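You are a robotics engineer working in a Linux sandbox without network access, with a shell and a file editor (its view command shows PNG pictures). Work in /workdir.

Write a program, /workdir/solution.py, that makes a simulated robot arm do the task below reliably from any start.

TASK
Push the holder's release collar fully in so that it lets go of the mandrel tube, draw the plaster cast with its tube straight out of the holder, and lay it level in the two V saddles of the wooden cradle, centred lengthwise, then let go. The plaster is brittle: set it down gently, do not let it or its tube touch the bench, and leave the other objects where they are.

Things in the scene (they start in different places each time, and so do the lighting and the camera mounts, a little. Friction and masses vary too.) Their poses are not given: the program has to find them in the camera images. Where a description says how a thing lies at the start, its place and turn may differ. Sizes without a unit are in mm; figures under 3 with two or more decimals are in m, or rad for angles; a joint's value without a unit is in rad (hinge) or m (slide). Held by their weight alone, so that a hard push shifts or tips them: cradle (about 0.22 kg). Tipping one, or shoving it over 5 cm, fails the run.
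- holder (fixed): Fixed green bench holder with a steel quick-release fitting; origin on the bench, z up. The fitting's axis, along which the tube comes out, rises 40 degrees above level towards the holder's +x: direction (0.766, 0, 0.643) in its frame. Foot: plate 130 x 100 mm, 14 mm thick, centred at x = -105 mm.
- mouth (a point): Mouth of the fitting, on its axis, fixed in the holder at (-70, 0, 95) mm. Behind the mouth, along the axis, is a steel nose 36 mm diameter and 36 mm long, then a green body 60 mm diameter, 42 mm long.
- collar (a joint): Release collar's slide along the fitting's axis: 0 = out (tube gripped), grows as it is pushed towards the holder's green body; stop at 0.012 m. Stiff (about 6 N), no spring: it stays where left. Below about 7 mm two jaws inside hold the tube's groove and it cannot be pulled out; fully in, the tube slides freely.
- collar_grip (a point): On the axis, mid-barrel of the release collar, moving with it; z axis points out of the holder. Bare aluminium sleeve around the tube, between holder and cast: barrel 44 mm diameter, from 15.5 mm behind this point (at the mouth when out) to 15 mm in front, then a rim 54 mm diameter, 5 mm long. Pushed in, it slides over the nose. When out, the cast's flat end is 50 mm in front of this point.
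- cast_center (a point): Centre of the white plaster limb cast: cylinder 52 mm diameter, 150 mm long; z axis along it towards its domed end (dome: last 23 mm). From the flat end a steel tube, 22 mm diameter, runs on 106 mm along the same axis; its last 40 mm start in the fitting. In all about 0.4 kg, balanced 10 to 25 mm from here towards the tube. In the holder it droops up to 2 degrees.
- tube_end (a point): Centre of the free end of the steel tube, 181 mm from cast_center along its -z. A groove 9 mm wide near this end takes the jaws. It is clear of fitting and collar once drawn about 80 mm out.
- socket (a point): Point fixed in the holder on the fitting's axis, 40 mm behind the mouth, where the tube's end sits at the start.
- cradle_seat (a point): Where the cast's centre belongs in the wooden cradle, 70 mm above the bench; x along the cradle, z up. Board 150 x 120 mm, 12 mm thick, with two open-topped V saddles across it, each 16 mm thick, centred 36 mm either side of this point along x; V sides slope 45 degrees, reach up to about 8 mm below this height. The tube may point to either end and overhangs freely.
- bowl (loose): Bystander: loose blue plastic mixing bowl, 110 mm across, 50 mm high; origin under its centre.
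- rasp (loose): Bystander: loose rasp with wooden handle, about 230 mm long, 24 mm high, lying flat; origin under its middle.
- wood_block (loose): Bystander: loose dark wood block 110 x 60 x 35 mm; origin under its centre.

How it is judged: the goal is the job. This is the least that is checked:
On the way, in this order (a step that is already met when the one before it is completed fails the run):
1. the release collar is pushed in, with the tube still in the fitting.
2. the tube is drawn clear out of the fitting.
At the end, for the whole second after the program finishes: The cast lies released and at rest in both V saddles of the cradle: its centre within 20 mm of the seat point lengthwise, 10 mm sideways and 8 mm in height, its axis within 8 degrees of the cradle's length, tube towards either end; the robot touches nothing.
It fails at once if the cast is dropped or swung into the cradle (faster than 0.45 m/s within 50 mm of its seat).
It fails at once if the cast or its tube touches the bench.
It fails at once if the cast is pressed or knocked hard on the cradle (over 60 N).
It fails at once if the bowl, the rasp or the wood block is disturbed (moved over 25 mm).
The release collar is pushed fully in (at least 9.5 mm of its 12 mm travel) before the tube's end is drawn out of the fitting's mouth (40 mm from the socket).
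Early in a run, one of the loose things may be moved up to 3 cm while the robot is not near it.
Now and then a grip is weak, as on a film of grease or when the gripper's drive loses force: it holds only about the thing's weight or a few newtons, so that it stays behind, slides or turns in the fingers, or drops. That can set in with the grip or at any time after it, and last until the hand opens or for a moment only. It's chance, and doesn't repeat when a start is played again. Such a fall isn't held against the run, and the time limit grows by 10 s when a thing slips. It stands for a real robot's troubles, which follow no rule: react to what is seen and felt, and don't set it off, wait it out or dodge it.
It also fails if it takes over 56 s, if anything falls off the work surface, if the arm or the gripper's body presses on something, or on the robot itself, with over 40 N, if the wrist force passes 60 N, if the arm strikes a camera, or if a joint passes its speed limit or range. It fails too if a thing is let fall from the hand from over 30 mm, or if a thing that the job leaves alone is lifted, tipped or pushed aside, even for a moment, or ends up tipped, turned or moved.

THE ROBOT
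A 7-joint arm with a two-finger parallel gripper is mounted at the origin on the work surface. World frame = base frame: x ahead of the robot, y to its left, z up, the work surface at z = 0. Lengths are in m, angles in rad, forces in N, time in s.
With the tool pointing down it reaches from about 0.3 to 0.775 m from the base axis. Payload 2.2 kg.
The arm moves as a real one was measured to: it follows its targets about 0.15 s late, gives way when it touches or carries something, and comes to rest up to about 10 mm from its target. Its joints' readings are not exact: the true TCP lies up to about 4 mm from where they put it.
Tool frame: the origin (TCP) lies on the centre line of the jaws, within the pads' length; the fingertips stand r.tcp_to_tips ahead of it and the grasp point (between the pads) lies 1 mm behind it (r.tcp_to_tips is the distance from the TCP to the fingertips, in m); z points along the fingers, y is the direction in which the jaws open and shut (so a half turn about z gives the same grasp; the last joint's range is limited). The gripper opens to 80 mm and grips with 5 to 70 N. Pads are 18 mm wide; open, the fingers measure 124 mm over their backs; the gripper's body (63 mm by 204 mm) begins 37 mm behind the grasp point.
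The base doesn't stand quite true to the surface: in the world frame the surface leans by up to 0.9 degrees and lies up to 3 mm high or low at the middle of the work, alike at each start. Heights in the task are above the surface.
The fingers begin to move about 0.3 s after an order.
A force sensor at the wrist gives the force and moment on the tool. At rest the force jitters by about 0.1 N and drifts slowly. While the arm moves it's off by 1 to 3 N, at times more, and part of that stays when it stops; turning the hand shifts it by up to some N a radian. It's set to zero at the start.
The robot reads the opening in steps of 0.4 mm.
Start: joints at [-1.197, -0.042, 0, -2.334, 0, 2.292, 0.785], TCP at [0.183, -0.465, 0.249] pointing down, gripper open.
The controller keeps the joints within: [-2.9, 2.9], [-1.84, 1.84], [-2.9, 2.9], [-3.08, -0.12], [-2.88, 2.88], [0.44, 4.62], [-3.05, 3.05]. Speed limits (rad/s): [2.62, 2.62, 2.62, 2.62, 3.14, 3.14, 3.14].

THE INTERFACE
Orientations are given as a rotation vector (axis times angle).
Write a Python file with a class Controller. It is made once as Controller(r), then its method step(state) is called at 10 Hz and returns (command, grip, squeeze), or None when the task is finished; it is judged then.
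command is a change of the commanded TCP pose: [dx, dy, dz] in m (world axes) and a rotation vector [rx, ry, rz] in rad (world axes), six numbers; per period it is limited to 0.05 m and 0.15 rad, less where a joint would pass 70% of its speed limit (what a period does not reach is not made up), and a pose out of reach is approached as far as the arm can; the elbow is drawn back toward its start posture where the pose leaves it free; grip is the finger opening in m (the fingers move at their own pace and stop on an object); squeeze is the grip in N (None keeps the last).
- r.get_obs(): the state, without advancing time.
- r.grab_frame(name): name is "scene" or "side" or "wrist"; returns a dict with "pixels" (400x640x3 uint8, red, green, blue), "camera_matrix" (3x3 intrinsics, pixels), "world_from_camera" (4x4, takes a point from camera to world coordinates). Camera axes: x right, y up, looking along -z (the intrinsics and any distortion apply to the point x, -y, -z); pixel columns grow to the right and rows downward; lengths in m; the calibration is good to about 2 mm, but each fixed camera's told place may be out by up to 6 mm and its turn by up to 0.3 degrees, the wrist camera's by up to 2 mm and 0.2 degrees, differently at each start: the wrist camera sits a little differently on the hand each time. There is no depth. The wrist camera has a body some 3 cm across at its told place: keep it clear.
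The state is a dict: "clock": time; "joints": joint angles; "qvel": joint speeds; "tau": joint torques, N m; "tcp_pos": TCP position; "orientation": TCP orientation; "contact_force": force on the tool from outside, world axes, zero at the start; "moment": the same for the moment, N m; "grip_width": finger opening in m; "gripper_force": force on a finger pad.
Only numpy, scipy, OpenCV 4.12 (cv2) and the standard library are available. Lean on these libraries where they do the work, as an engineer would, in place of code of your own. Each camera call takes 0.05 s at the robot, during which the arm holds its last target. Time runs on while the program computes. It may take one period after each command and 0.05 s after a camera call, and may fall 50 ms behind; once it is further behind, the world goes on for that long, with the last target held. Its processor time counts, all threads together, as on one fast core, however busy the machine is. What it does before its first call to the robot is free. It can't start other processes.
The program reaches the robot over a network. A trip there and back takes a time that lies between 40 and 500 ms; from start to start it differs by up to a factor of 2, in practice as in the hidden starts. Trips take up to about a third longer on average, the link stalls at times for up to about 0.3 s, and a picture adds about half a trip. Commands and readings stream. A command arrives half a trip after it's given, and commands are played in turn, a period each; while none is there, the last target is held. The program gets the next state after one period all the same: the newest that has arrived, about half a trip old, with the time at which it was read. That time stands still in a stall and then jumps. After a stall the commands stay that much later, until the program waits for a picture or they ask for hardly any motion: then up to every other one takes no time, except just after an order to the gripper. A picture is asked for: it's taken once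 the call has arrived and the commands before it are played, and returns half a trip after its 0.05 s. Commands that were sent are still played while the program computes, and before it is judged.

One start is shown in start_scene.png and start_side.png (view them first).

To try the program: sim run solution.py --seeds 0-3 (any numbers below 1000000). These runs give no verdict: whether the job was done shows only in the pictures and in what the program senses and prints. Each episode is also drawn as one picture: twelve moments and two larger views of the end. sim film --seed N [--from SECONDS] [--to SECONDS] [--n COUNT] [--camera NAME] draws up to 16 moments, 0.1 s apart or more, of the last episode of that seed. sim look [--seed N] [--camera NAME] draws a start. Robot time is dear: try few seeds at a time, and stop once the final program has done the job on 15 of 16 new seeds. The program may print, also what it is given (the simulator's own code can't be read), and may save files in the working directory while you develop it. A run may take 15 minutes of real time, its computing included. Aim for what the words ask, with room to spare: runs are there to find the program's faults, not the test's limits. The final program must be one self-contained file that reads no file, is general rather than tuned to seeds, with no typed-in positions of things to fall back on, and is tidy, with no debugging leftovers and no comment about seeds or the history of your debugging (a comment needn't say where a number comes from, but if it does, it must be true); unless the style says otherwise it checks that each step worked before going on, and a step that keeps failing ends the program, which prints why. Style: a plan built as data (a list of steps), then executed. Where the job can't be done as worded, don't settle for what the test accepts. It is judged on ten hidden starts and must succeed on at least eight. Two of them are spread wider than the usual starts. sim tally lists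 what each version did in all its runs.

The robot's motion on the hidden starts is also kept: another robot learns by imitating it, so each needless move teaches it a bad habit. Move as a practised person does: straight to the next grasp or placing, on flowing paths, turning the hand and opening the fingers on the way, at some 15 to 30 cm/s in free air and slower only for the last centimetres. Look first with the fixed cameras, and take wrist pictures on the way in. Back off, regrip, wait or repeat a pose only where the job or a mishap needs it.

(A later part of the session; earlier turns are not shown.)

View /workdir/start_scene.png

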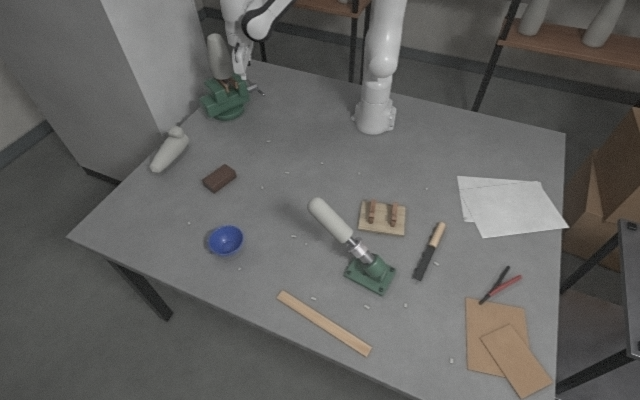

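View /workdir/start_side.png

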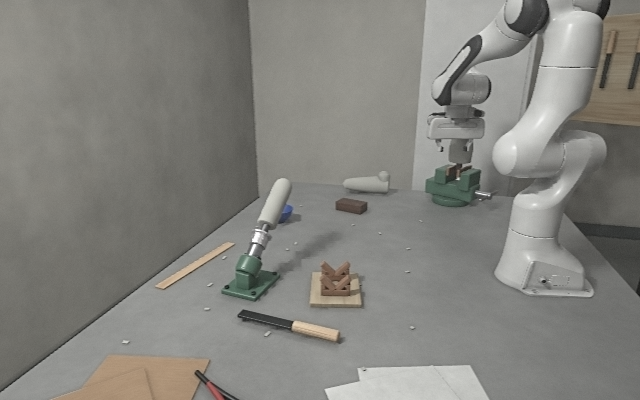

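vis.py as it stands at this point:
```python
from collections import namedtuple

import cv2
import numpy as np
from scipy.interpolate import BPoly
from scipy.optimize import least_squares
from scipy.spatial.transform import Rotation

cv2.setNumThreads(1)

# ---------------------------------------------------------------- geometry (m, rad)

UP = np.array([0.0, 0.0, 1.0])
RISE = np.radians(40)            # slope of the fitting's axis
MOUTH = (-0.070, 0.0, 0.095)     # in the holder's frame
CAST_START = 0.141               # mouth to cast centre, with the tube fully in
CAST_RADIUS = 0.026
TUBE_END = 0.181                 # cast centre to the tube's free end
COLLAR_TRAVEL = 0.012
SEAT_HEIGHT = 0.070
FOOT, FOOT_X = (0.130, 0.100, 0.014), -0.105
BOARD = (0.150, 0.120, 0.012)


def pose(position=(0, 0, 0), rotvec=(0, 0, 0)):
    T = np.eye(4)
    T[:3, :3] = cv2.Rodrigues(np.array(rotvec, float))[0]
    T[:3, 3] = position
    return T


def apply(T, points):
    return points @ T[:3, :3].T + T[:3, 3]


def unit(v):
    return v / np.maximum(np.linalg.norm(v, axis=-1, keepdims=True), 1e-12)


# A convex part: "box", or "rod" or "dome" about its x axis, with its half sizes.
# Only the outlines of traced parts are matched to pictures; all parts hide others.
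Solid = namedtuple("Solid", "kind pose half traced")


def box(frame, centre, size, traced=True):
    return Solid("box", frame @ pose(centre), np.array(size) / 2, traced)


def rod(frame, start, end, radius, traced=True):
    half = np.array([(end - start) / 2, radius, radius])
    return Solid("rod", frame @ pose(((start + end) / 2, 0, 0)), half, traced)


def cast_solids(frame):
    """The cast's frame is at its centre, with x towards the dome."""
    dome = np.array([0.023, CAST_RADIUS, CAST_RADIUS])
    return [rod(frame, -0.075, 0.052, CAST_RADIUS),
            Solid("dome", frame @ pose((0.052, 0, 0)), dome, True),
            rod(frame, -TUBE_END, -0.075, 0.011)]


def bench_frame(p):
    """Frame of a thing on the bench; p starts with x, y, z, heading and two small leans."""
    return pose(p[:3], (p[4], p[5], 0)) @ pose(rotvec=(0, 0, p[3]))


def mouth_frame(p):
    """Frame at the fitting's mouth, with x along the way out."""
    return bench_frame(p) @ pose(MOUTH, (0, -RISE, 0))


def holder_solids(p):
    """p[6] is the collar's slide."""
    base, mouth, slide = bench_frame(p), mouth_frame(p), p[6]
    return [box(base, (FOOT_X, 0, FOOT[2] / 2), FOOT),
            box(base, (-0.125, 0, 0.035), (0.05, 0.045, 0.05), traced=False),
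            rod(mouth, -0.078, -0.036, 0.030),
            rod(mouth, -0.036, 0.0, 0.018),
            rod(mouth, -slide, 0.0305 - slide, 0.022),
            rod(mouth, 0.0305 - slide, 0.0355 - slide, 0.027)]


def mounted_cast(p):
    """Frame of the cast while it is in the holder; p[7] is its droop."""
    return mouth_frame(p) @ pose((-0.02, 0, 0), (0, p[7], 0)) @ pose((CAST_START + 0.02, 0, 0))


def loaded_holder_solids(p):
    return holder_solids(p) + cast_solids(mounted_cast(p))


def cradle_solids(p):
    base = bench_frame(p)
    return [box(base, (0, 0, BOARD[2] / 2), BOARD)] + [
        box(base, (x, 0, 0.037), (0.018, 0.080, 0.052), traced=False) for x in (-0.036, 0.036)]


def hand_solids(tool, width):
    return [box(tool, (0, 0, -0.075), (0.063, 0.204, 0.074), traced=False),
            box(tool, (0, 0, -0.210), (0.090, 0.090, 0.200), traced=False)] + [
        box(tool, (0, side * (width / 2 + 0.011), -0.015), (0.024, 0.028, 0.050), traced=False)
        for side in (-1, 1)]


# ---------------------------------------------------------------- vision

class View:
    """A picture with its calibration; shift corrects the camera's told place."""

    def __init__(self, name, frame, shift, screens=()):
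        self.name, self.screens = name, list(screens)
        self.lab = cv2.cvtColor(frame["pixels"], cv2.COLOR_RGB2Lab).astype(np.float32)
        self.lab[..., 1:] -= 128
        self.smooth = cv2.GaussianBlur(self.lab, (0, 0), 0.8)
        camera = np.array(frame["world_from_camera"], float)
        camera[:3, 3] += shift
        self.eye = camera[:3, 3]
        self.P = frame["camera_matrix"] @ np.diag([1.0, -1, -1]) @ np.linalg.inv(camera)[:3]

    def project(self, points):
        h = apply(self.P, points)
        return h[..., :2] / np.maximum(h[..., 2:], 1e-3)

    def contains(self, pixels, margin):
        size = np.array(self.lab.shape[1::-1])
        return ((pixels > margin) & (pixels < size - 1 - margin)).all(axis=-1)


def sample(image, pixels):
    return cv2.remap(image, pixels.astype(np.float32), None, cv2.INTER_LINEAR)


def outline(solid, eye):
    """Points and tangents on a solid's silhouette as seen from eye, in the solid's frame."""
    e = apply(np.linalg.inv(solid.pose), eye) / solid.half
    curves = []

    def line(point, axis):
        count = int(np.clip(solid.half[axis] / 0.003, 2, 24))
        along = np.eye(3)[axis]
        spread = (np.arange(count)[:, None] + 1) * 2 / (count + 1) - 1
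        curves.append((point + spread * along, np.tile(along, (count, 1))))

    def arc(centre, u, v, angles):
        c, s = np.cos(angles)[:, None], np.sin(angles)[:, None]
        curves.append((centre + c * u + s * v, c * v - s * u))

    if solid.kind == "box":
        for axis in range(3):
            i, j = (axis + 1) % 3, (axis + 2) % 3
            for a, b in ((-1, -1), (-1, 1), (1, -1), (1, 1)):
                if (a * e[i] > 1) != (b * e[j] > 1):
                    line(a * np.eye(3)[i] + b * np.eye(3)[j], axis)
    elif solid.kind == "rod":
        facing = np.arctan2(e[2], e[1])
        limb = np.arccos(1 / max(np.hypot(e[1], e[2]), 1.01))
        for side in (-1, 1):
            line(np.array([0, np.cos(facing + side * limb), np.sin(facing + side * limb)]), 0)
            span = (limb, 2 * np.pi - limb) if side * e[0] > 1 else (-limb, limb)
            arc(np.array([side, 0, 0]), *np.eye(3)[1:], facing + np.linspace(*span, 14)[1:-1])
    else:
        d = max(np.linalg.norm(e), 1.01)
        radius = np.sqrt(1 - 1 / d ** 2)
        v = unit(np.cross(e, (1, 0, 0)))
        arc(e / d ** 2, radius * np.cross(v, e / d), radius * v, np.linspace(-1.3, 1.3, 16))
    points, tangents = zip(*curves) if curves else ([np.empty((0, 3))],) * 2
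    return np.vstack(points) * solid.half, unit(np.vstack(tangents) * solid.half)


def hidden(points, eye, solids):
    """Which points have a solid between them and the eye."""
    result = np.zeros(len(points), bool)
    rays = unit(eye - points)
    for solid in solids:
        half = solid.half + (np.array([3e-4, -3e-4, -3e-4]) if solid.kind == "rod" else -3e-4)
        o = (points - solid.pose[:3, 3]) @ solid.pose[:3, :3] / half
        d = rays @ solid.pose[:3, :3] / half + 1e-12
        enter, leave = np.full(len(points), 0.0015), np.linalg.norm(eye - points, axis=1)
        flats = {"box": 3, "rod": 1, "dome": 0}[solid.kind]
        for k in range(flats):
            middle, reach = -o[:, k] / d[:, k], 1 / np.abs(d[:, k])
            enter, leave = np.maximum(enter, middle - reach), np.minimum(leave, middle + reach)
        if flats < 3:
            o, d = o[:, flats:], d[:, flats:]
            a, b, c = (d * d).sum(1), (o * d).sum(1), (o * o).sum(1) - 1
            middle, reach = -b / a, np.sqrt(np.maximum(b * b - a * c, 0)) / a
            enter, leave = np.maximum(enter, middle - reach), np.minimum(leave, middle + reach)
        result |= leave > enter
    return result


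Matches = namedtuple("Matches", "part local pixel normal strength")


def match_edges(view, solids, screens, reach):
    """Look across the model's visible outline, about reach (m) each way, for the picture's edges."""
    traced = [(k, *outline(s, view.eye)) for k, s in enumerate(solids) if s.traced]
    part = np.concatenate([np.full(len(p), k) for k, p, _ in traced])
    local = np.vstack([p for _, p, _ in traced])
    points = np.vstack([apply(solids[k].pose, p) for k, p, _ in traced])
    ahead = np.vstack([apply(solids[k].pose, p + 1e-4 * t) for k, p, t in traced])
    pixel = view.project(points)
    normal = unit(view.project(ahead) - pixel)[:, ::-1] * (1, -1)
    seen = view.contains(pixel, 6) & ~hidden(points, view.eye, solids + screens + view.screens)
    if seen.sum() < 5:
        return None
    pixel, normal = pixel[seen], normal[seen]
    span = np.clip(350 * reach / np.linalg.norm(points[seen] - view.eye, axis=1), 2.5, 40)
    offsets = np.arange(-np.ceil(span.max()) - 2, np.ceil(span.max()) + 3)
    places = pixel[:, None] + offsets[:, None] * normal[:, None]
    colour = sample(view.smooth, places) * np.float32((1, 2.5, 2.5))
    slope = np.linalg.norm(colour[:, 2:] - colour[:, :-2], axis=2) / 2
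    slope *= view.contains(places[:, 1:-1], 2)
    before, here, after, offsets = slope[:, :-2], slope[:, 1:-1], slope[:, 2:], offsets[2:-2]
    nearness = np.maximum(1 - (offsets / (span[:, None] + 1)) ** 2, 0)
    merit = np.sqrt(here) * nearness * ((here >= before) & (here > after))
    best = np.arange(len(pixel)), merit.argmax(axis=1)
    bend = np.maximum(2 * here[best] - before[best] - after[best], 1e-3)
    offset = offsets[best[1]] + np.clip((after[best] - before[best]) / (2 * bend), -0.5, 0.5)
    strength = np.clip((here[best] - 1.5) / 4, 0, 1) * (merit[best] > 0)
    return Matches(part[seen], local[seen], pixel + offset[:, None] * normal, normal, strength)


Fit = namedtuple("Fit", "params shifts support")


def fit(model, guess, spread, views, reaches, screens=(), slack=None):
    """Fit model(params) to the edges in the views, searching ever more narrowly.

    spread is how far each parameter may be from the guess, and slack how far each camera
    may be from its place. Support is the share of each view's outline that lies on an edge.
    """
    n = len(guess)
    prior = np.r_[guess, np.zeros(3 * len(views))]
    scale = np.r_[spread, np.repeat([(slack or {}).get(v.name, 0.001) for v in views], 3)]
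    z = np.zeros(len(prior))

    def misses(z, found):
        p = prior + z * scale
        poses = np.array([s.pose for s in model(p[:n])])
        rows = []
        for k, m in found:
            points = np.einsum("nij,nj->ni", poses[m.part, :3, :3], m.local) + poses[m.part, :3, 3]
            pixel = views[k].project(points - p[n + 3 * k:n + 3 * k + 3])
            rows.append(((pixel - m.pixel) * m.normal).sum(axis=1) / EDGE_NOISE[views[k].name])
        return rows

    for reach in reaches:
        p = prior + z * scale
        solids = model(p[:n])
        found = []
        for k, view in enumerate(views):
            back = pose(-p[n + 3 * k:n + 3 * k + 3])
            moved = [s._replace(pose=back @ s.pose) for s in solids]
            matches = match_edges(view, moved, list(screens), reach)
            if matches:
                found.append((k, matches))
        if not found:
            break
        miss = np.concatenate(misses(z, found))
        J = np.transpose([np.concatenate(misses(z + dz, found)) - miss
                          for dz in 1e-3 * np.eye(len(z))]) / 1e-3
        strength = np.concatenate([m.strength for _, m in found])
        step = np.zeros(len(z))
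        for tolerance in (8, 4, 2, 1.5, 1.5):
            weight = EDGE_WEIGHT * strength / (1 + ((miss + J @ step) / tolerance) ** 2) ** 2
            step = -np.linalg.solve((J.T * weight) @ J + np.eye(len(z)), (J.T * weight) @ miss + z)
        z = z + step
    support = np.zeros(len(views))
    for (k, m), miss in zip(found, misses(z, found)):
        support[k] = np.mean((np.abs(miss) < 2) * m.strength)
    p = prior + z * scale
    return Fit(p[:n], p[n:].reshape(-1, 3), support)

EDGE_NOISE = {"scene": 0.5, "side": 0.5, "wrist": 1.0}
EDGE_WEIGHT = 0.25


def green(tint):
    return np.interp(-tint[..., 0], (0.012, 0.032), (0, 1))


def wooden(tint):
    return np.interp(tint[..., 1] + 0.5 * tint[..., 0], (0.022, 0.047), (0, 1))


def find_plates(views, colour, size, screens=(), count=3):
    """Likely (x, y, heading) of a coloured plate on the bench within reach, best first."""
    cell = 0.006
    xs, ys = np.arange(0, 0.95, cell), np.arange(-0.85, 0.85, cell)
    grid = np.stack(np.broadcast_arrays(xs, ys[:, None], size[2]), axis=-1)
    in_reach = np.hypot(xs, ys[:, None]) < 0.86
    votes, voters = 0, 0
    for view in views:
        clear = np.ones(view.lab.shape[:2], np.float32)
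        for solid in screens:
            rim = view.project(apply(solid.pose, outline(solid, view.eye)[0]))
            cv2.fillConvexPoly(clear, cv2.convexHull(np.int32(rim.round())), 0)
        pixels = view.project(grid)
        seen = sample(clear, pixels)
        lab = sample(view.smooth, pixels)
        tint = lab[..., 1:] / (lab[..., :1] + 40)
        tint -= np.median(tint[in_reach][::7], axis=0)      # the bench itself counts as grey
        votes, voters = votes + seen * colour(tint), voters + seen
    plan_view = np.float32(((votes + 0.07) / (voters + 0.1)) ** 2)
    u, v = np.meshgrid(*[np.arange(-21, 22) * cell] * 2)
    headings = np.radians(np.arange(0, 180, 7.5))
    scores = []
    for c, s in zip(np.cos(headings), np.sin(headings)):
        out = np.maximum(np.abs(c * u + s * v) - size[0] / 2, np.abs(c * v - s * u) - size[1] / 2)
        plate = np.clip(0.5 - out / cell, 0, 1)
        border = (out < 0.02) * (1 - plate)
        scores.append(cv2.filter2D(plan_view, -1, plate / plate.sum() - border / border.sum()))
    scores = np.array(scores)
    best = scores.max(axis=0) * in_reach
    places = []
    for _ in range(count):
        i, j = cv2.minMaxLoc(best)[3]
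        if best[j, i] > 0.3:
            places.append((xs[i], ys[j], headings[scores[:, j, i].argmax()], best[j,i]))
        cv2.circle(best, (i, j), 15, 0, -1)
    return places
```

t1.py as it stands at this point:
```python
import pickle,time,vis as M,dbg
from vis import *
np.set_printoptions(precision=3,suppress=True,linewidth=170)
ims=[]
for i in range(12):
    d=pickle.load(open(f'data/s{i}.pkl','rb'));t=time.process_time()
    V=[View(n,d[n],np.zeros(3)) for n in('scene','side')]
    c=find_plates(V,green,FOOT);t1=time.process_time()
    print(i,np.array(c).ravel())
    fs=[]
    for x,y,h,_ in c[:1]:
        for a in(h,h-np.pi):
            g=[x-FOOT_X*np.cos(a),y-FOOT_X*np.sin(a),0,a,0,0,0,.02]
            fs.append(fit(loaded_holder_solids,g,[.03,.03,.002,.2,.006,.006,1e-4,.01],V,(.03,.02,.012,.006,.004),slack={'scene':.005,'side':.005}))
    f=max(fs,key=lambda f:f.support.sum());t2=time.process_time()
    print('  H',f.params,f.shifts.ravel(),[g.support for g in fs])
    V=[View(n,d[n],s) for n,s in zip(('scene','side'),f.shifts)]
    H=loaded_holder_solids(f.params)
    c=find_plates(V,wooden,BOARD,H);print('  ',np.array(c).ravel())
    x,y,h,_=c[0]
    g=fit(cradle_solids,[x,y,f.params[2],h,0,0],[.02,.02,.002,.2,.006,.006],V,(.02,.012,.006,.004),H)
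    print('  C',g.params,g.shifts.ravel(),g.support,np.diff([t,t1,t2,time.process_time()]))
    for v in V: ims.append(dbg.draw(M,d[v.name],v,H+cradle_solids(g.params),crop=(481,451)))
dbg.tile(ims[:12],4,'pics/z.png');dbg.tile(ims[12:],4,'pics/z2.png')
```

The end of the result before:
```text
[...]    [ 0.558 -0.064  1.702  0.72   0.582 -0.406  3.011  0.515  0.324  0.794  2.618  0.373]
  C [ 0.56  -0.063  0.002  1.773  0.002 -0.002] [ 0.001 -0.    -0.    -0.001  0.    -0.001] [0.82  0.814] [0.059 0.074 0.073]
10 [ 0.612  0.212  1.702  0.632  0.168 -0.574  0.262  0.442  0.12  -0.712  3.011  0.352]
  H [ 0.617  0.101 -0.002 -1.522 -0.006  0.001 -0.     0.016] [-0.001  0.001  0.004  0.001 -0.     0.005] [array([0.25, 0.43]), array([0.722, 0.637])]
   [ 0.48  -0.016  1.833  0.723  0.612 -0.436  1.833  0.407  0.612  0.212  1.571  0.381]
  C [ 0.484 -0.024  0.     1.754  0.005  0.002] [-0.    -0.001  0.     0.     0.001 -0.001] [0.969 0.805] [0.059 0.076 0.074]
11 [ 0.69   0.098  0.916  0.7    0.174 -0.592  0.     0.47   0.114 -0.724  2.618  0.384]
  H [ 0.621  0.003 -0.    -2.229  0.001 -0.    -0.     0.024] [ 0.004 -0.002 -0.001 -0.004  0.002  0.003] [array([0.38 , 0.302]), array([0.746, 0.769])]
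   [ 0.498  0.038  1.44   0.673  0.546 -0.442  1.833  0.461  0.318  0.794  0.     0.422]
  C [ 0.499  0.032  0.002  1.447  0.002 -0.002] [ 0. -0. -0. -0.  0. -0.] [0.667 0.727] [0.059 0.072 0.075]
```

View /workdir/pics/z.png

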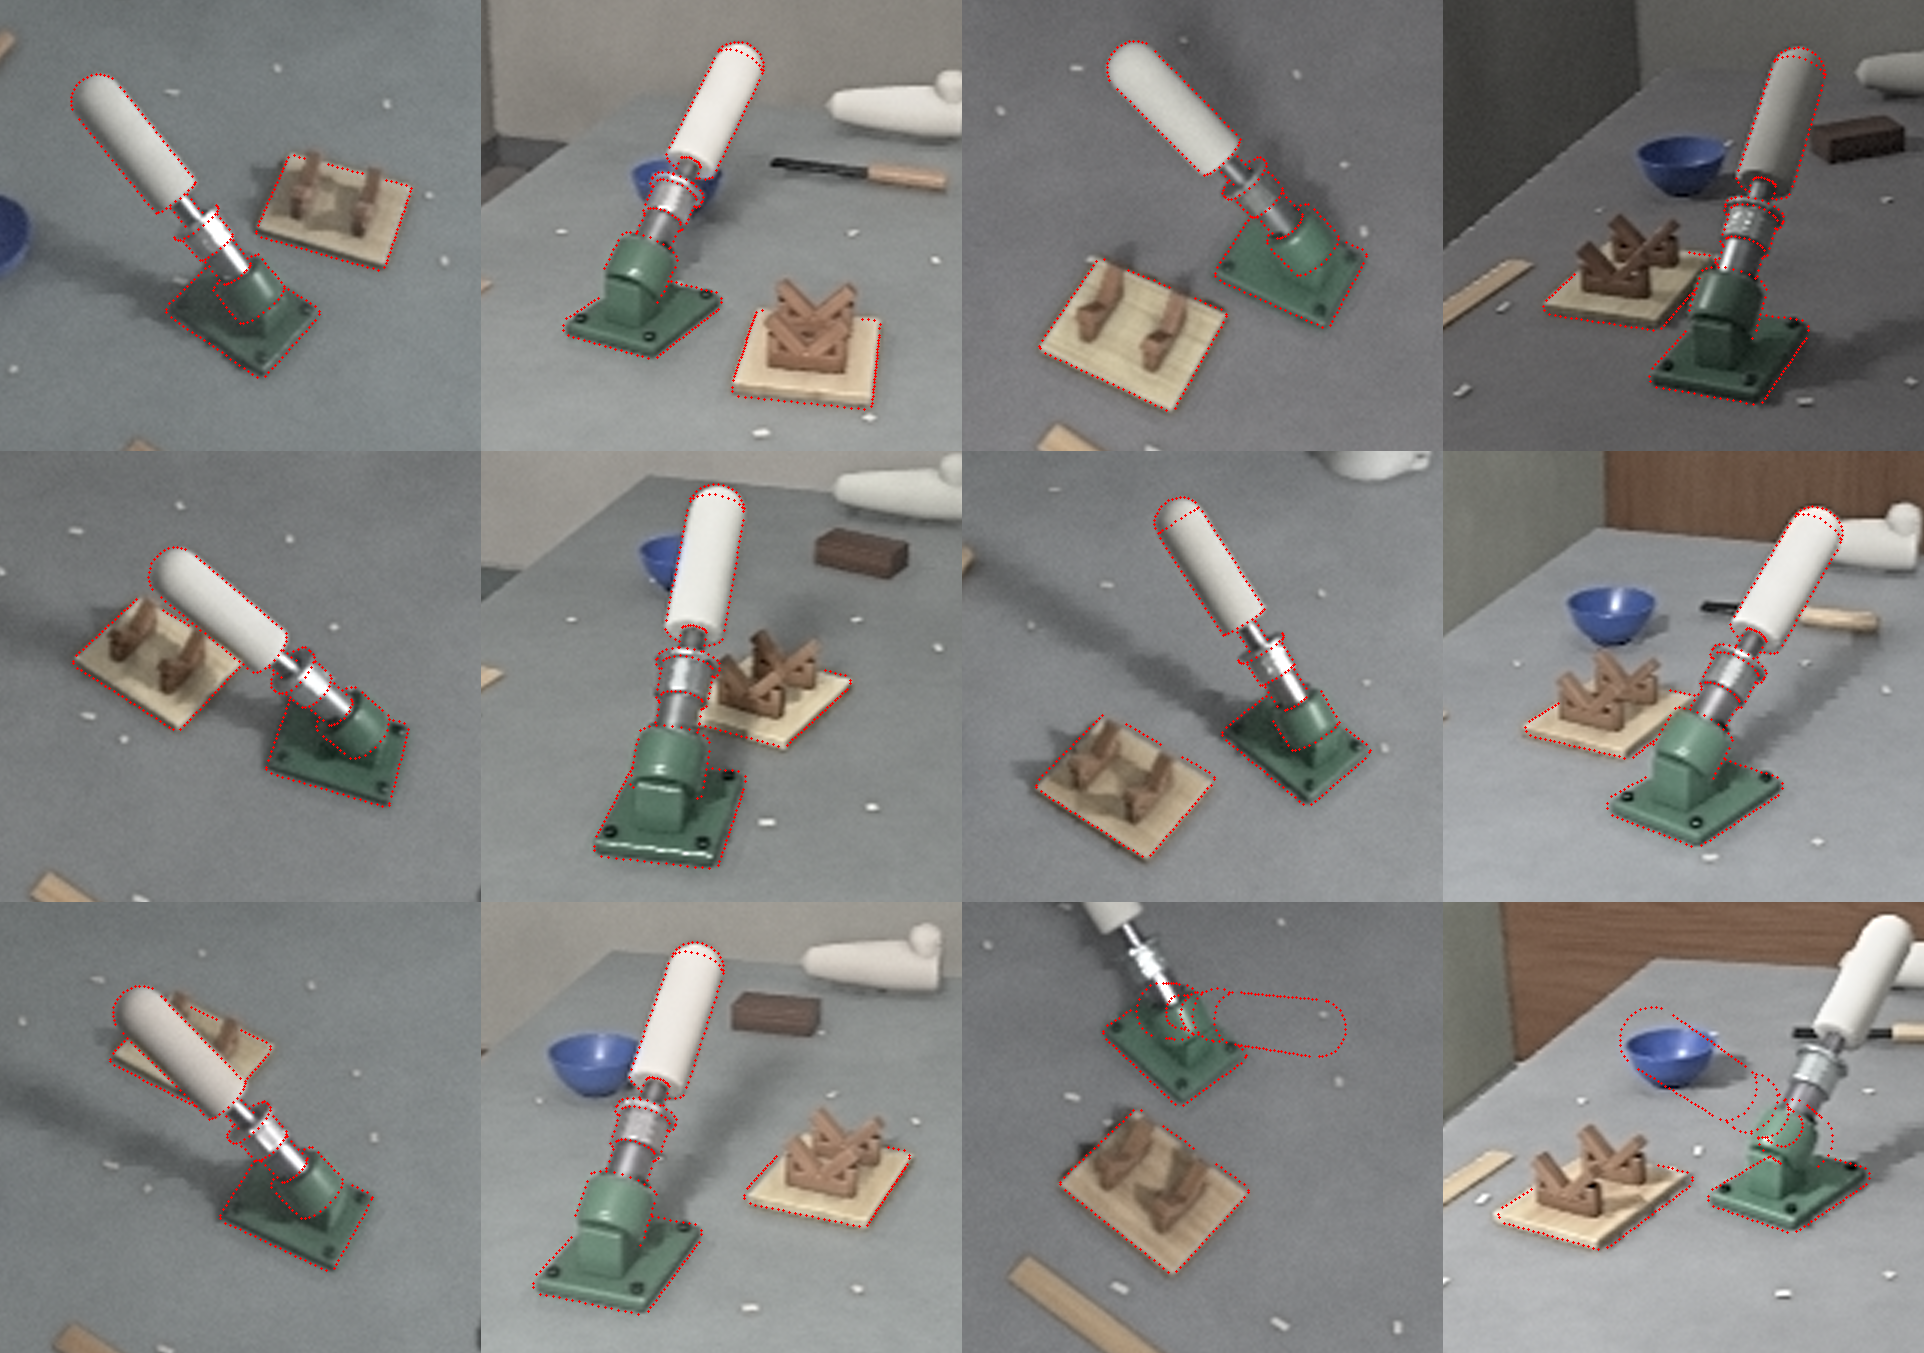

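```bash
cd /workdir; python3 - <<'E'
s=open('vis.py').read()
s=s.replace('from scipy.optimize import least_squares\n','')
s=s.replace('''EDGE_NOISE = {"scene": 0.5, "side": 0.5, "wrist": 1.0}
EDGE_WEIGHT = 0.25

''','')
s=s.replace('''class View:''','''FIXED_CAMERAS = ("scene", "side")
EDGE_NOISE = {"scene": 0.5, "side": 0.5, "wrist": 1.2}      # pixels
EDGE_WEIGHT = 0.25               # neighbouring edge points share their errors
MOUNT_SLACK = {"scene": 0.005, "side": 0.005}               # error of a camera's told place


class View:''')
s=s.replace('''# A convex part: "box", or "rod" or "dome" about its x axis, with its half sizes.
# Only''','''# A convex part with its half sizes: a "box" or, round about its x axis, a "rod", a "dome"
# or a "stem" (a rod that runs into a dome without an edge).
# Only''')
s=s.replace("rod(frame, -0.075, 0.052, CAST_RADIUS),",'rod(frame, -0.075, 0.052, CAST_RADIUS)._replace(kind="stem"),')
s=s.replace('''elif solid.kind == "rod":''','''elif solid.kind != "dome":''')
s=s.replace('''            span = (limb, 2''','''        for side in (-1, 1) if solid.kind == "rod" else (-1,):
            span = (limb, 2''')
s=s.replace('''        half = solid.half + (np.array([3e-4, -3e-4, -3e-4]) if solid.kind == "rod" else -3e-4)
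''','''        flats = {"box": 3, "rod": 1, "stem": 1, "dome": 0}[solid.kind]
        half = solid.half - 3e-4
''').replace('''        flats = {"box": 3, "rod": 1, "dome": 0}[solid.kind]
''','')
s=s.replace('"part local pixel normal strength"','"part local crosswise pixel normal strength"')
s=s.replace('''    points = np.vstack([apply(solids[k].pose, p) for''','''    crosswise = np.concatenate([np.abs(t[:, 0]) < 0.7 for _, _, t in traced])
    points = np.vstack([apply(solids[k].pose, p) for''')
s=s.replace("return Matches(part[seen], local[seen], pixel + offset[:, None] * normal, normal, strength)","""edge = pixel + offset[:, None] * normal
    return Matches(part[seen], local[seen], crosswise[seen], edge, normal, strength)""")
a=s.index("    support = np.zeros(len(views))");b=s.index("def green")
s=s[:a]+'''    on_edge = (np.abs(np.concatenate(misses(z, found))) < 2) * strength
    crosswise = np.concatenate([m.crosswise for _, m in found])
    support = min(on_edge[group].sum() / (group.sum() + 1) for group in (crosswise, ~crosswise))
    p = prior + z * scale
    return Fit(p[:n], p[n:].reshape(-1, 3), support)


'''+s[b:]
s=s.replace('''        if not found:
            break
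''','''        if not found:
            return Fit(p[:n], p[n:].reshape(-1, 3), 0.0)
''')
s=s.replace('''may be from its place. Support is the share of each view's outline that lies on an edge.''','''may be from its place. Support is the share of the outline that ends up on an edge: that
    of the lengthwise or of the crosswise stretches, whichever is less.''')
s=s.replace(".get(v.name, 0.001)",".get(v.name, 0.0005)")
s=s.replace(", best[j,i]))","))")
s+='''

def best_fit(fits, good, enough):
    """The first good one of the fits, or else the best if it has enough support."""
    best = None
    for candidate in fits:
        if candidate.support >= good:
            return candidate
        if candidate.support >= enough:
            best, enough = candidate, candidate.support
    return best


def holder_guesses(views):
    """For each green plate, the headings in which a pale bar rises from it."""
    headings = np.radians(np.arange(-180, 180, 3))
    bar = np.stack(np.broadcast_arrays(np.linspace(0.08, 0.19, 8), [[-0.05], [0], [0.05]], 0), -1)
    for x, y, _ in find_plates(views, green, FOOT):
        guesses = [(x - FOOT_X * np.cos(h), y - FOOT_X * np.sin(h), 0, h, 0, 0, 0, 0.02)
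                   for h in headings]
        points = np.array([apply(mouth_frame(g), bar).reshape(-1, 3) for g in guesses])
        light = sum(sample(v.smooth, v.project(points))[..., 0] for v in views)
        left, middle, right = light.reshape(-1, 3, 8).mean(axis=2).T
        contrast = gaussian_filter1d(middle - np.maximum(left, right), 1.5, mode="wrap")
        for _ in range(3):
            k = contrast.argmax()
            yield guesses[k]
            contrast[np.arange(k - 2, k + 3) % len(contrast)] = -np.inf


def find_holder(views):
    spread = (0.03, 0.03, 0.002, 0.2, 0.006, 0.006, 1e-4, 0.01)
    return best_fit((fit(loaded_holder_solids, guess, spread, views, WIDE, slack=MOUNT_SLACK)
                     for guess in holder_guesses(views)), 0.52, 0.42)


def find_cradle(views, screens):
    spread = (0.02, 0.02, 0.002, 0.2, 0.006, 0.006)
    return best_fit((fit(cradle_solids, (x, y, 0, heading + turn, 0, 0), spread, views, WIDE, screens)
                     for x, y, heading in find_plates(views, wooden, BOARD, screens)
                     for turn in (0, -0.25, 0.25, np.pi / 2)), 0.6, 0.45)
'''
s=s.replace("from scipy.spatial","from scipy.ndimage import gaussian_filter1d\nfrom scipy.spatial.distance import cdist\nfrom scipy.spatial")
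s=s.replace('''

class View:''','''WIDE = (0.022, 0.014, 0.008, 0.005, 0.003)                  # edge search reach, round by round
NARROW = (0.010, 0.005, 0.002)


class View:''').replace("place\nWIDE","place\nWIDE").replace("told placeWIDE","told place\nWIDE")
s=s.replace("for solid in screens:\n            rim","for solid in [*screens, *view.screens]:\n            rim")
open('vis.py','w').write(s)
E
cat > t1.py <<'E'
import pickle,time,vis as M,dbg
from vis import *
np.set_printoptions(precision=3,suppress=True,linewidth=170)
for i in range(12):
    d=pickle.load(open(f'data/s{i}.pkl','rb'));t=time.process_time()
    V=[View(n,d[n],np.zeros(3)) for n in('scene','side')]
    f=find_holder(V);t1=time.process_time()
    sp=(0.03, 0.03, 0.002, 0.2, 0.006, 0.006, 1e-4, 0.01)
    print(i,'H',f.params[:4],np.array(next(holder_guesses(V)))[:4]-f.params[:4],np.array([fit(loaded_holder_solids,g,sp,V,WIDE,slack=MOUNT_SLACK).support for g in holder_guesses(V)]),round(t1-t,2))
    V=[View(n,d[n],s) for n,s in zip(('scene','side'),f.shifts)];H=loaded_holder_solids(f.params)
    g=find_cradle(V,H)
    print('   C',g.params[:4],np.array([fit(cradle_solids,(x,y,0,h+u,0,0),(0.02, 0.02, 0.002, 0.2, 0.006, 0.006),V,WIDE,H).support for x,y,h in find_plates(V,wooden,BOARD,H) for u in (0,-.25,.25,1.57)]))
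E
OPENBLAS_NUM_THREADS=1 python3 t1.py
```

```text
0 H [ 0.628 -0.071 -0.001 -1.775] [-0.007  0.006  0.001 -0.005] [0.662 0.658 0.205 0.321 0.269 0.242 0.296 0.242 0.334] 0.31
   C [0.476 0.062 0.002 1.698] [0.719 0.719 0.796 0.487 0.241 0.241 0.144 0.167 0.458 0.456 0.32  0.138]
1 H [ 0.564  0.036 -0.001 -1.663] [0.006 0.005 0.001 0.092] [0.636 0.476 0.255 0.316 0.245 0.238 0.208 0.235 0.246] 0.15
   C [0.711 0.023 0.    1.519] [0.595 0.581 0.568 0.54  0.501 0.501 0.502 0.364 0.449 0.252 0.449 0.082]
2 H [ 0.582  0.114 -0.001 -1.463] [-0.     0.005  0.001 -0.055] [0.646 0.659 0.643 0.314 0.254 0.293 0.312 0.354 0.287] 0.15
   C [ 0.555 -0.008  0.004  1.35 ] [0.851 0.846 0.466 0.245 0.388 0.266 0.208 0.217 0.248 0.221 0.069 0.184]
3 H [ 0.493  0.013  0.    -1.935] [-0.001  0.007 -0.    -0.055] [0.655 0.659 0.266 0.305 0.256 0.315 0.267 0.378 0.266] 0.15
   C [ 0.667 -0.035 -0.     1.418] [0.575 0.562 0.773 0.667 0.386 0.379 0.111 0.16  0.558 0.29  0.251 0.135]
4 H [ 0.601  0.051 -0.001 -1.651] [-0.     0.009  0.001 -0.024] [0.687 0.692 0.683 0.317 0.313 0.305 0.344 0.291 0.289] 0.15
   C [ 0.461 -0.039  0.004  1.419] [0.781 0.556 0.781 0.422 0.506 0.512 0.5   0.249 0.449 0.317 0.412 0.391]
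5 H [ 0.495 -0.086 -0.001 -1.928] [0.006 0.01  0.001 0.095] [0.715 0.711 0.263 0.322 0.221 0.32  0.238 0.247 0.269] 0.12
   C [ 0.707  0.078 -0.     1.336] [0.541 0.767 0.767 0.449 0.24  0.249 0.199 0.128 0.419 0.221 0.416 0.108]
6 H [ 0.618  0.007 -0.001 -1.355] [-0.008 -0.     0.001 -0.059] [0.617 0.622 0.604 0.25  0.307 0.247 0.243 0.197 0.228] 0.16
   C [0.428 0.162 0.002 1.491] [0.561 0.561 0.573 0.377 0.547 0.57  0.524 0.373 0.459 0.227 0.444 0.102]
7 H [ 0.456  0.106 -0.001 -1.919] [-0.001  0.008  0.001 -0.018] [0.608 0.64  0.213 0.261 0.281 0.237 0.243 0.261 0.273] 0.14
   C [0.692 0.166 0.002 1.735] [0.815 0.815 0.815 0.265 0.279 0.288 0.283 0.268 0.426 0.27  0.322 0.109]
8 H [ 0.564  0.025 -0.    -1.687] [0.001 0.004 0.    0.011] [0.587 0.585 0.703 0.329 0.286 0.317 0.322 0.29  0.243] 0.15
Traceback (most recent call last):
  File "/workdir/t1.py", line 12, in <module>
    print('   C',g.params[:4],np.array([fit(cradle_solids,(x,y,0,h+u,0,0),(0.02, 0.02, 0.002, 0.2, 0.006, 0.006),V,WIDE,H).support for x,y,h in find_plates(V,wooden,BOARD,H) for u in (0,-.25,.25,1.57)]))
                 ^^^^^^^^
AttributeError: 'NoneType' object has no attribute 'params'
```

```bash
cd /workdir; cat > t2.py <<'E'
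import pickle,time,vis as M,dbg
from vis import *
np.set_printoptions(precision=4,suppress=True,linewidth=170)
ims=[]
for i in (7,8):
    d=pickle.load(open(f'data/s{i}.pkl','rb'))
    V=[View(n,d[n],np.zeros(3)) for n in('scene','side')]
    sp=(0.03, 0.03, 0.002, 0.2, 0.006, 0.006, 1e-4, 0.01)
    g=next(holder_guesses(V))
    for k in range(1,9):
        f=fit(loaded_holder_solids,g,sp,V,(WIDE+(.003,)*3)[:k],slack=MOUNT_SLACK);print(i,k,f.params,f.shifts.ravel(),round(f.support,2))
    f=find_holder(V)
    for v,s in zip(V,f.shifts): ims.append(dbg.draw(M,d[v.name],v,loaded_holder_solids(f.params),k=5,crop=(481,701),shift=s))
dbg.tile(ims,4,'pics/z.png')
E
OPENBLAS_NUM_THREADS=1 python3 t2.py
```

View /workdir/pics/z.png

```text
7 1 [ 0.4557  0.1071 -0.0008 -1.9203 -0.0014 -0.0003 -0.      0.0197] [ 0.0042 -0.0034  0.     -0.0043  0.0036  0.0051] 0.55
7 2 [ 0.4558  0.1064 -0.0009 -1.9192 -0.002  -0.0002 -0.      0.0188] [ 0.0046 -0.0036  0.0002 -0.0047  0.0038  0.0056] 0.57
7 3 [ 0.4558  0.1062 -0.001  -1.9193 -0.002  -0.0002 -0.      0.0192] [ 0.0047 -0.0037  0.0001 -0.0047  0.0039  0.0059] 0.6
7 4 [ 0.4558  0.1062 -0.001  -1.9192 -0.0021 -0.0001 -0.      0.0192] [ 0.0047 -0.0038  0.     -0.0048  0.004   0.006 ] 0.61
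7 5 [ 0.4558  0.1062 -0.001  -1.9192 -0.0021 -0.     -0.      0.0192] [ 0.0047 -0.0038  0.     -0.0048  0.004   0.006 ] 0.61
7 6 [ 0.4559  0.1062 -0.001  -1.9192 -0.002  -0.0001 -0.      0.0192] [ 0.0047 -0.0038  0.     -0.0048  0.004   0.006 ] 0.61
7 7 [ 0.4558  0.1062 -0.001  -1.9191 -0.0021 -0.     -0.      0.0193] [ 0.0047 -0.0038  0.     -0.0048  0.004   0.006 ] 0.61
7 8 [ 0.4558  0.1061 -0.001  -1.9192 -0.0021 -0.     -0.      0.0192] [ 0.0048 -0.0038  0.0001 -0.0048  0.004   0.006 ] 0.61
8 1 [ 0.5655  0.0237 -0.0003 -1.6863 -0.0057  0.0009 -0.      0.0131] [ 0.0009 -0.0055  0.0007 -0.001   0.0057  0.0012] 0.54
8 2 [ 0.5648  0.0247 -0.0001 -1.6888 -0.0062  0.0007 -0.      0.013 ] [ 0.0008 -0.0046  0.0009 -0.0008  0.0047 -0.0001] 0.57
8 3 [ 0.5644  0.0251 -0.0001 -1.6898 -0.006   0.0008 -0.      0.0132] [ 0.001  -0.0044  0.0011 -0.001   0.0045 -0.0004] 0.6
8 4 [ 0.5643  0.0253 -0.     -1.689  -0.0055  0.0009 -0.      0.0141] [ 0.0011 -0.0044  0.0007 -0.0011  0.0045 -0.0004] 0.59
8 5 [ 0.5642  0.0255 -0.0001 -1.6868 -0.0047  0.001  -0.      0.0157] [ 0.0014 -0.0045  0.0008 -0.0014  0.0046 -0.0004] 0.59
8 6 [ 0.5641  0.0257 -0.     -1.6853 -0.0039  0.0011 -0.      0.0167] [ 0.0015 -0.0045  0.0006 -0.0015  0.0046 -0.0004] 0.58
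8 7 [ 0.564   0.0258 -0.     -1.683  -0.003   0.0012 -0.      0.0177] [ 0.0018 -0.0045  0.0006 -0.0018  0.0046 -0.0004] 0.58
8 8 [ 0.5636  0.0258 -0.0001 -1.6796 -0.0022  0.0012 -0.      0.0196] [ 0.0024 -0.0043  0.0011 -0.0023  0.0045 -0.0006] 0.6
```

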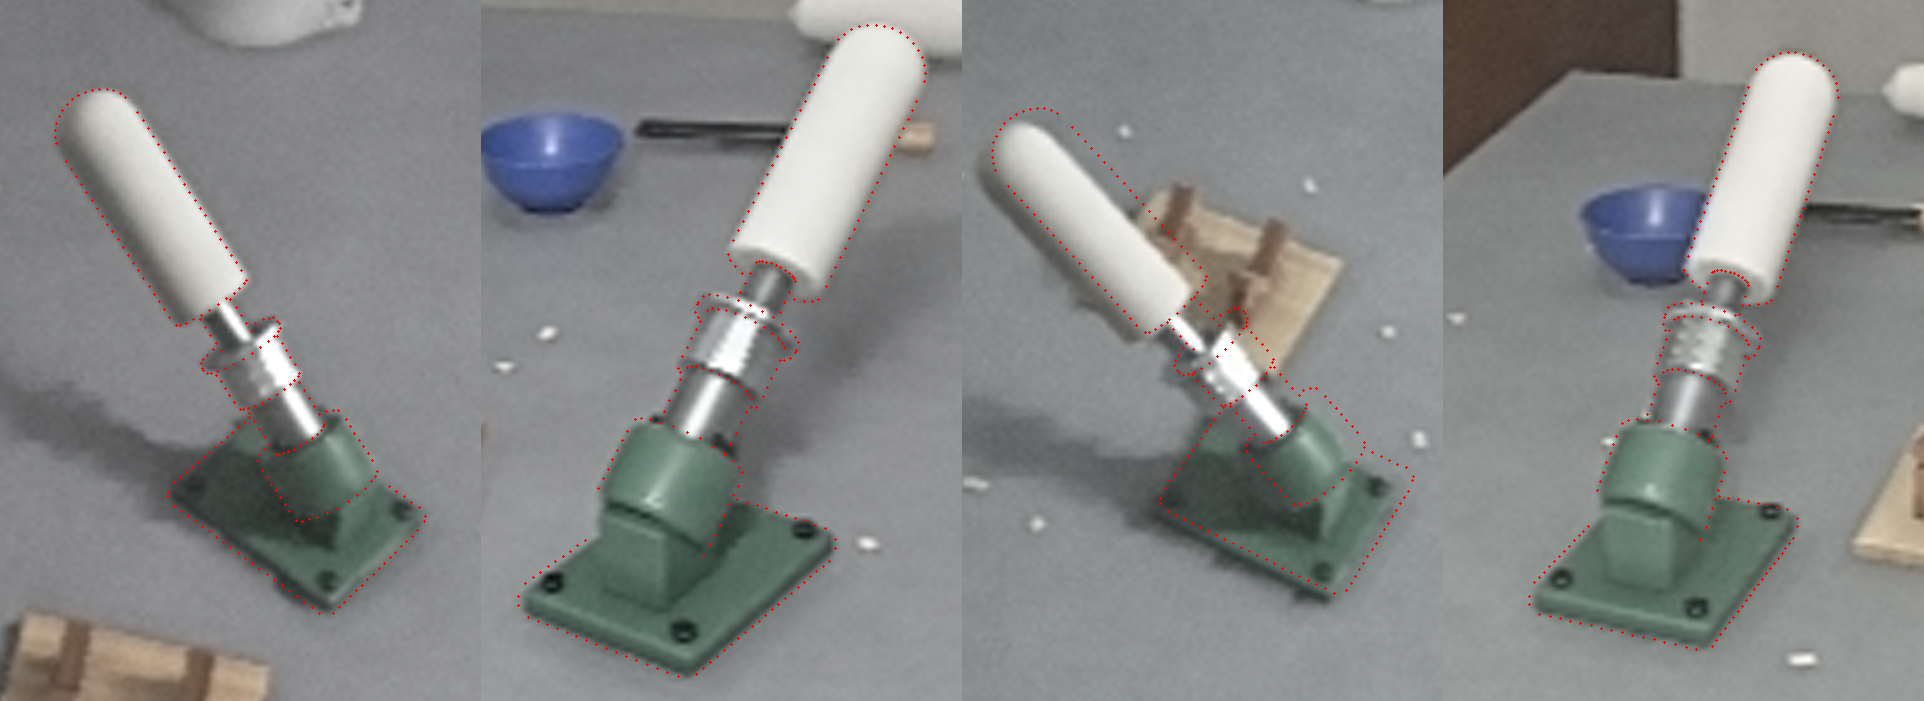

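```bash
cd /workdir; python3 - <<'E'
s=open('vis.py').read()
a=s.index("    span = np.clip(350");b=s.index("    best = np.arange(len(pixel))")
s=s[:a]+'''    span = np.clip(350 * reach / np.linalg.norm(points[seen] - view.eye, axis=1), 1, 36)[:, None]
    window = 2 + span / 2
    limit = int((span + window).max()) + 3
    offsets = np.arange(-limit, limit + 1)
    places = pixel[:, None] + offsets[:, None] * normal[:, None]
    colour = sample(view.smooth, places) * np.float32((1, CW, CW))
    slope = np.linalg.norm(colour[:, 2:] - colour[:, :-2], axis=2) / 2
    slope *= view.contains(places[:, 1:-1], 2)
    before, here, after, offsets = slope[:, :-2], slope[:, 1:-1], slope[:, 2:], offsets[2:-2]
    edginess = here / (here + 8)

    # The whole outline votes for a common shift; each point then takes the best edge near that.
    shifted = span * (normal @ SHIFTS.T)
    rows = np.broadcast_to(np.arange(len(pixel))[:, None], shifted.shape)
    votes = sample(edginess, np.dstack([shifted - offsets[0], rows])).sum(axis=0)
    nearness = np.maximum(1 - ((offsets - shifted[:, [votes.argmax()]]) / window) ** 2, 0)
    merit = edginess * nearness * ((here >= before) & (here > after))
'''+s[b:]
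s=s.replace('''NARROW = (0.010, 0.005, 0.002)
''','''NARROW = (0.010, 0.004, 0.002)
SHIFTS = np.array([(u, v) for u in range(-6, 7) for v in range(-6, 7) if u * u + v * v <= 36]) / 6
CW=4
''').replace("WIDE = (0.022, 0.014, 0.008, 0.005, 0.003) ","WIDE = (0.024, 0.016, 0.010, 0.004)        ")
open('vis.py','w').write(s)
E
cat > t3.py <<'E'
import pickle,time,sys,vis as M,dbg
from vis import *
np.set_printoptions(precision=2,suppress=True,linewidth=190)
rng=np.random.default_rng(0)
for cw in (3,6):
  M.CW=cw;print('cw',cw)
  for i in range(12):
    d=pickle.load(open(f'data/s{i}.pkl','rb'))
    V=[View(n,d[n],np.zeros(3)) for n in('scene','side')]
    sp=(0.03, 0.03, 0.002, 0.2, 0.006, 0.006, 1e-4, 0.01)
    g=np.array(next(holder_guesses(V)));t=time.process_time()
    F=[fit(loaded_holder_solids,g+rng.normal(size=8)*[.005,.005,0,.03,0,0,0,0],sp,V,WIDE,slack=MOUNT_SLACK) for _ in range(8)];t=(time.process_time()-t)/8
    f=F[0];P=np.array([f.params[:4] for f in F])*1000
    V=[View(n,d[n],s) for n,s in zip(('scene','side'),f.shifts)];H=loaded_holder_solids(f.params)
    c=find_plates(V,wooden,BOARD,H);x,y,h=c[0];sp=(0.02, 0.02, 0.002, 0.2, 0.006, 0.006)
    G=[fit(cradle_solids,np.array((x,y,0,h,0,0))+rng.normal(size=6)*[.004,.004,0,.06,0,0],sp,V,WIDE,H) for _ in range(8)]
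    Q=np.array([f.params[:4] for f in G])*1000
    print(i,P[0].round(),np.ptp(P,axis=0).round(1),round(min(f.support for f in F),2),'|',Q[0].round(),np.ptp(Q,axis=0).round(1),round(min(f.support for f in G),2),np.array([fit(cradle_solids,(x,y,0,h,0,0),sp,V,WIDE,H).support for x,y,h in c[1:]]),round(t,3))
E
OPENBLAS_NUM_THREADS=1 python3 t3.py
```

```text
cw 3
0 [  628.   -71.    -1. -1775.] [0.3 0.3 0.  0.2] 0.66 | [ 476.   62.    2. 1698.] [1.1 0.2 2.4 6.7] 0.68 [0.24 0.44] 0.047
1 [  564.    36.    -1. -1664.] [ 1.7  1.2  0.2 13.1] 0.62 | [ 711.   23.    0. 1521.] [0.  0.1 0.  1.2] 0.59 [0.5  0.46] 0.042
2 [  582.   114.    -1. -1463.] [0.2 0.3 0.  0.5] 0.66 | [ 553.   -6.    5. 1342.] [0.5 0.6 0.5 4.7] 0.57 [0.37 0.48] 0.043
3 [  493.    13.     0. -1935.] [0.2 0.3 0.  0.3] 0.68 | [ 667.  -36.   -0. 1408.] [10.6  2.3  6.2 19.1] 0.58 [0.39 0.27] 0.045
4 [  601.    51.    -1. -1652.] [0.2 0.2 0.  0.3] 0.7 | [ 461.  -39.    4. 1417.] [0.1 0.1 0.1 2.8] 0.78 [0.49 0.38] 0.042
5 [  495.   -86.    -1. -1929.] [0.3 0.5 0.1 5.5] 0.72 | [ 707.   78.   -0. 1336.] [0.  0.  0.  1.1] 0.75 [0.24 0.42] 0.04
6 [  619.     6.    -1. -1355.] [0.2 0.4 0.  0.8] 0.63 | [ 428.  162.   -0. 1489.] [0.  0.1 0.1 0.9] 0.64 [0.55 0.48] 0.045
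7 [  456.   106.    -1. -1919.] [0.3 0.6 0.1 1.3] 0.62 | [ 692.  166.    2. 1735.] [0.2 0.1 0.1 3.3] 0.79 [0.21 0.35] 0.042
8 [  571.    22.    -1. -1680.] [0.2 0.2 0.  0.3] 0.7 | [ 426.   15.    3. 1499.] [0.  0.1 0.  0.4] 0.69 [0.2 0.2] 0.04
9 [  465.   180.    -2. -1521.] [0.5 1.4 0.2 3.6] 0.56 | [ 561.  -65.    4. 1776.] [0.3 0.1 0.3 3.9] 0.86 [0.26 0.24] 0.043
10 [  617.   100.    -2. -1523.] [0.3 0.3 0.1 0.2] 0.62 | [ 484.  -24.    0. 1751.] [0.1 0.  0.2 2.7] 0.63 [0.4  0.44] 0.049
11 [  621.     4.    -0. -2229.] [0.3 0.4 0.  0.5] 0.71 | [ 503.   33.    3. 1414.] [ 6.   1.1  3.6 41.5] 0.39 [0.31 0.43] 0.049
cw 6
0 [  628.   -72.    -1. -1774.] [0.3 0.4 0.  0.4] 0.69 | [ 476.   62.    2. 1697.] [0.1 0.  0.2 0.7] 0.72 [0.24 0.38] 0.045
1 [  562.    35.    -2. -1666.] [0.2 0.5 0.1 0.8] 0.64 | [ 710.   23.   -1. 1527.] [0.  0.1 0.1 0.8] 0.68 [0.52 0.36] 0.049
2 [  582.   114.    -1. -1463.] [0.3 0.3 0.  0.6] 0.67 | [ 552.   -7.    5. 1342.] [0.1 0.1 0.2 1.6] 0.56 [0.31 0.28] 0.043
3 [  492.    12.    -0. -1935.] [0.2 0.2 0.  0.3] 0.69 | [ 661.  -34.    3. 1392.] [0.1 0.1 0.1 1.6] 0.7 [0.4  0.27] 0.042
4 [  602.    51.    -1. -1649.] [0.3 0.3 0.  0.3] 0.72 | [ 461.  -39.    4. 1410.] [0.1 0.1 0.1 1. ] 0.74 [0.49 0.45] 0.045
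5 [  493.   -88.    -1. -1929.] [0.3 0.1 0.  0.5] 0.74 | [ 707.   77.   -1. 1339.] [5.2 1.2 4.1 5.4] 0.78 [0.21 0.44] 0.046
6 [  618.     7.    -1. -1354.] [0.3 0.2 0.  0.6] 0.65 | [ 428.  162.   -1. 1490.] [0.2 0.3 1.5 1.5] 0.63 [0.53 0.5 ] 0.046
7 [  455.   106.    -1. -1918.] [0.3 0.8 0.2 1.3] 0.66 | [ 689.  165.   -0. 1744.] [1.5 0.6 0.9 8.4] 0.43 [0.16 0.46] 0.044
8 [  570.    21.    -1. -1680.] [0.2 0.2 0.  0.4] 0.75 | [ 424.   15.    2. 1501.] [0.  0.1 0.  0.8] 0.71 [0.21 0.2 ] 0.047
9 [  465.   180.    -2. -1519.] [0.2 0.2 0.  1.1] 0.57 | [ 561.  -66.    3. 1783.] [0.1 0.1 0.1 2.5] 0.9 [0.3  0.25] 0.048
10 [  617.   100.    -2. -1522.] [0.2 0.4 0.  0.6] 0.66 | [ 484.  -25.    2. 1747.] [0.2 0.3 0.9 1.6] 0.76 [0.4  0.43] 0.046
11 [  620.     4.    -0. -2229.] [0.2 0.3 0.  0.4] 0.72 | [ 503.   34.    4. 1392.] [0.2 0.1 0.2 2.1] 0.7 [0.3  0.43] 0.047
```

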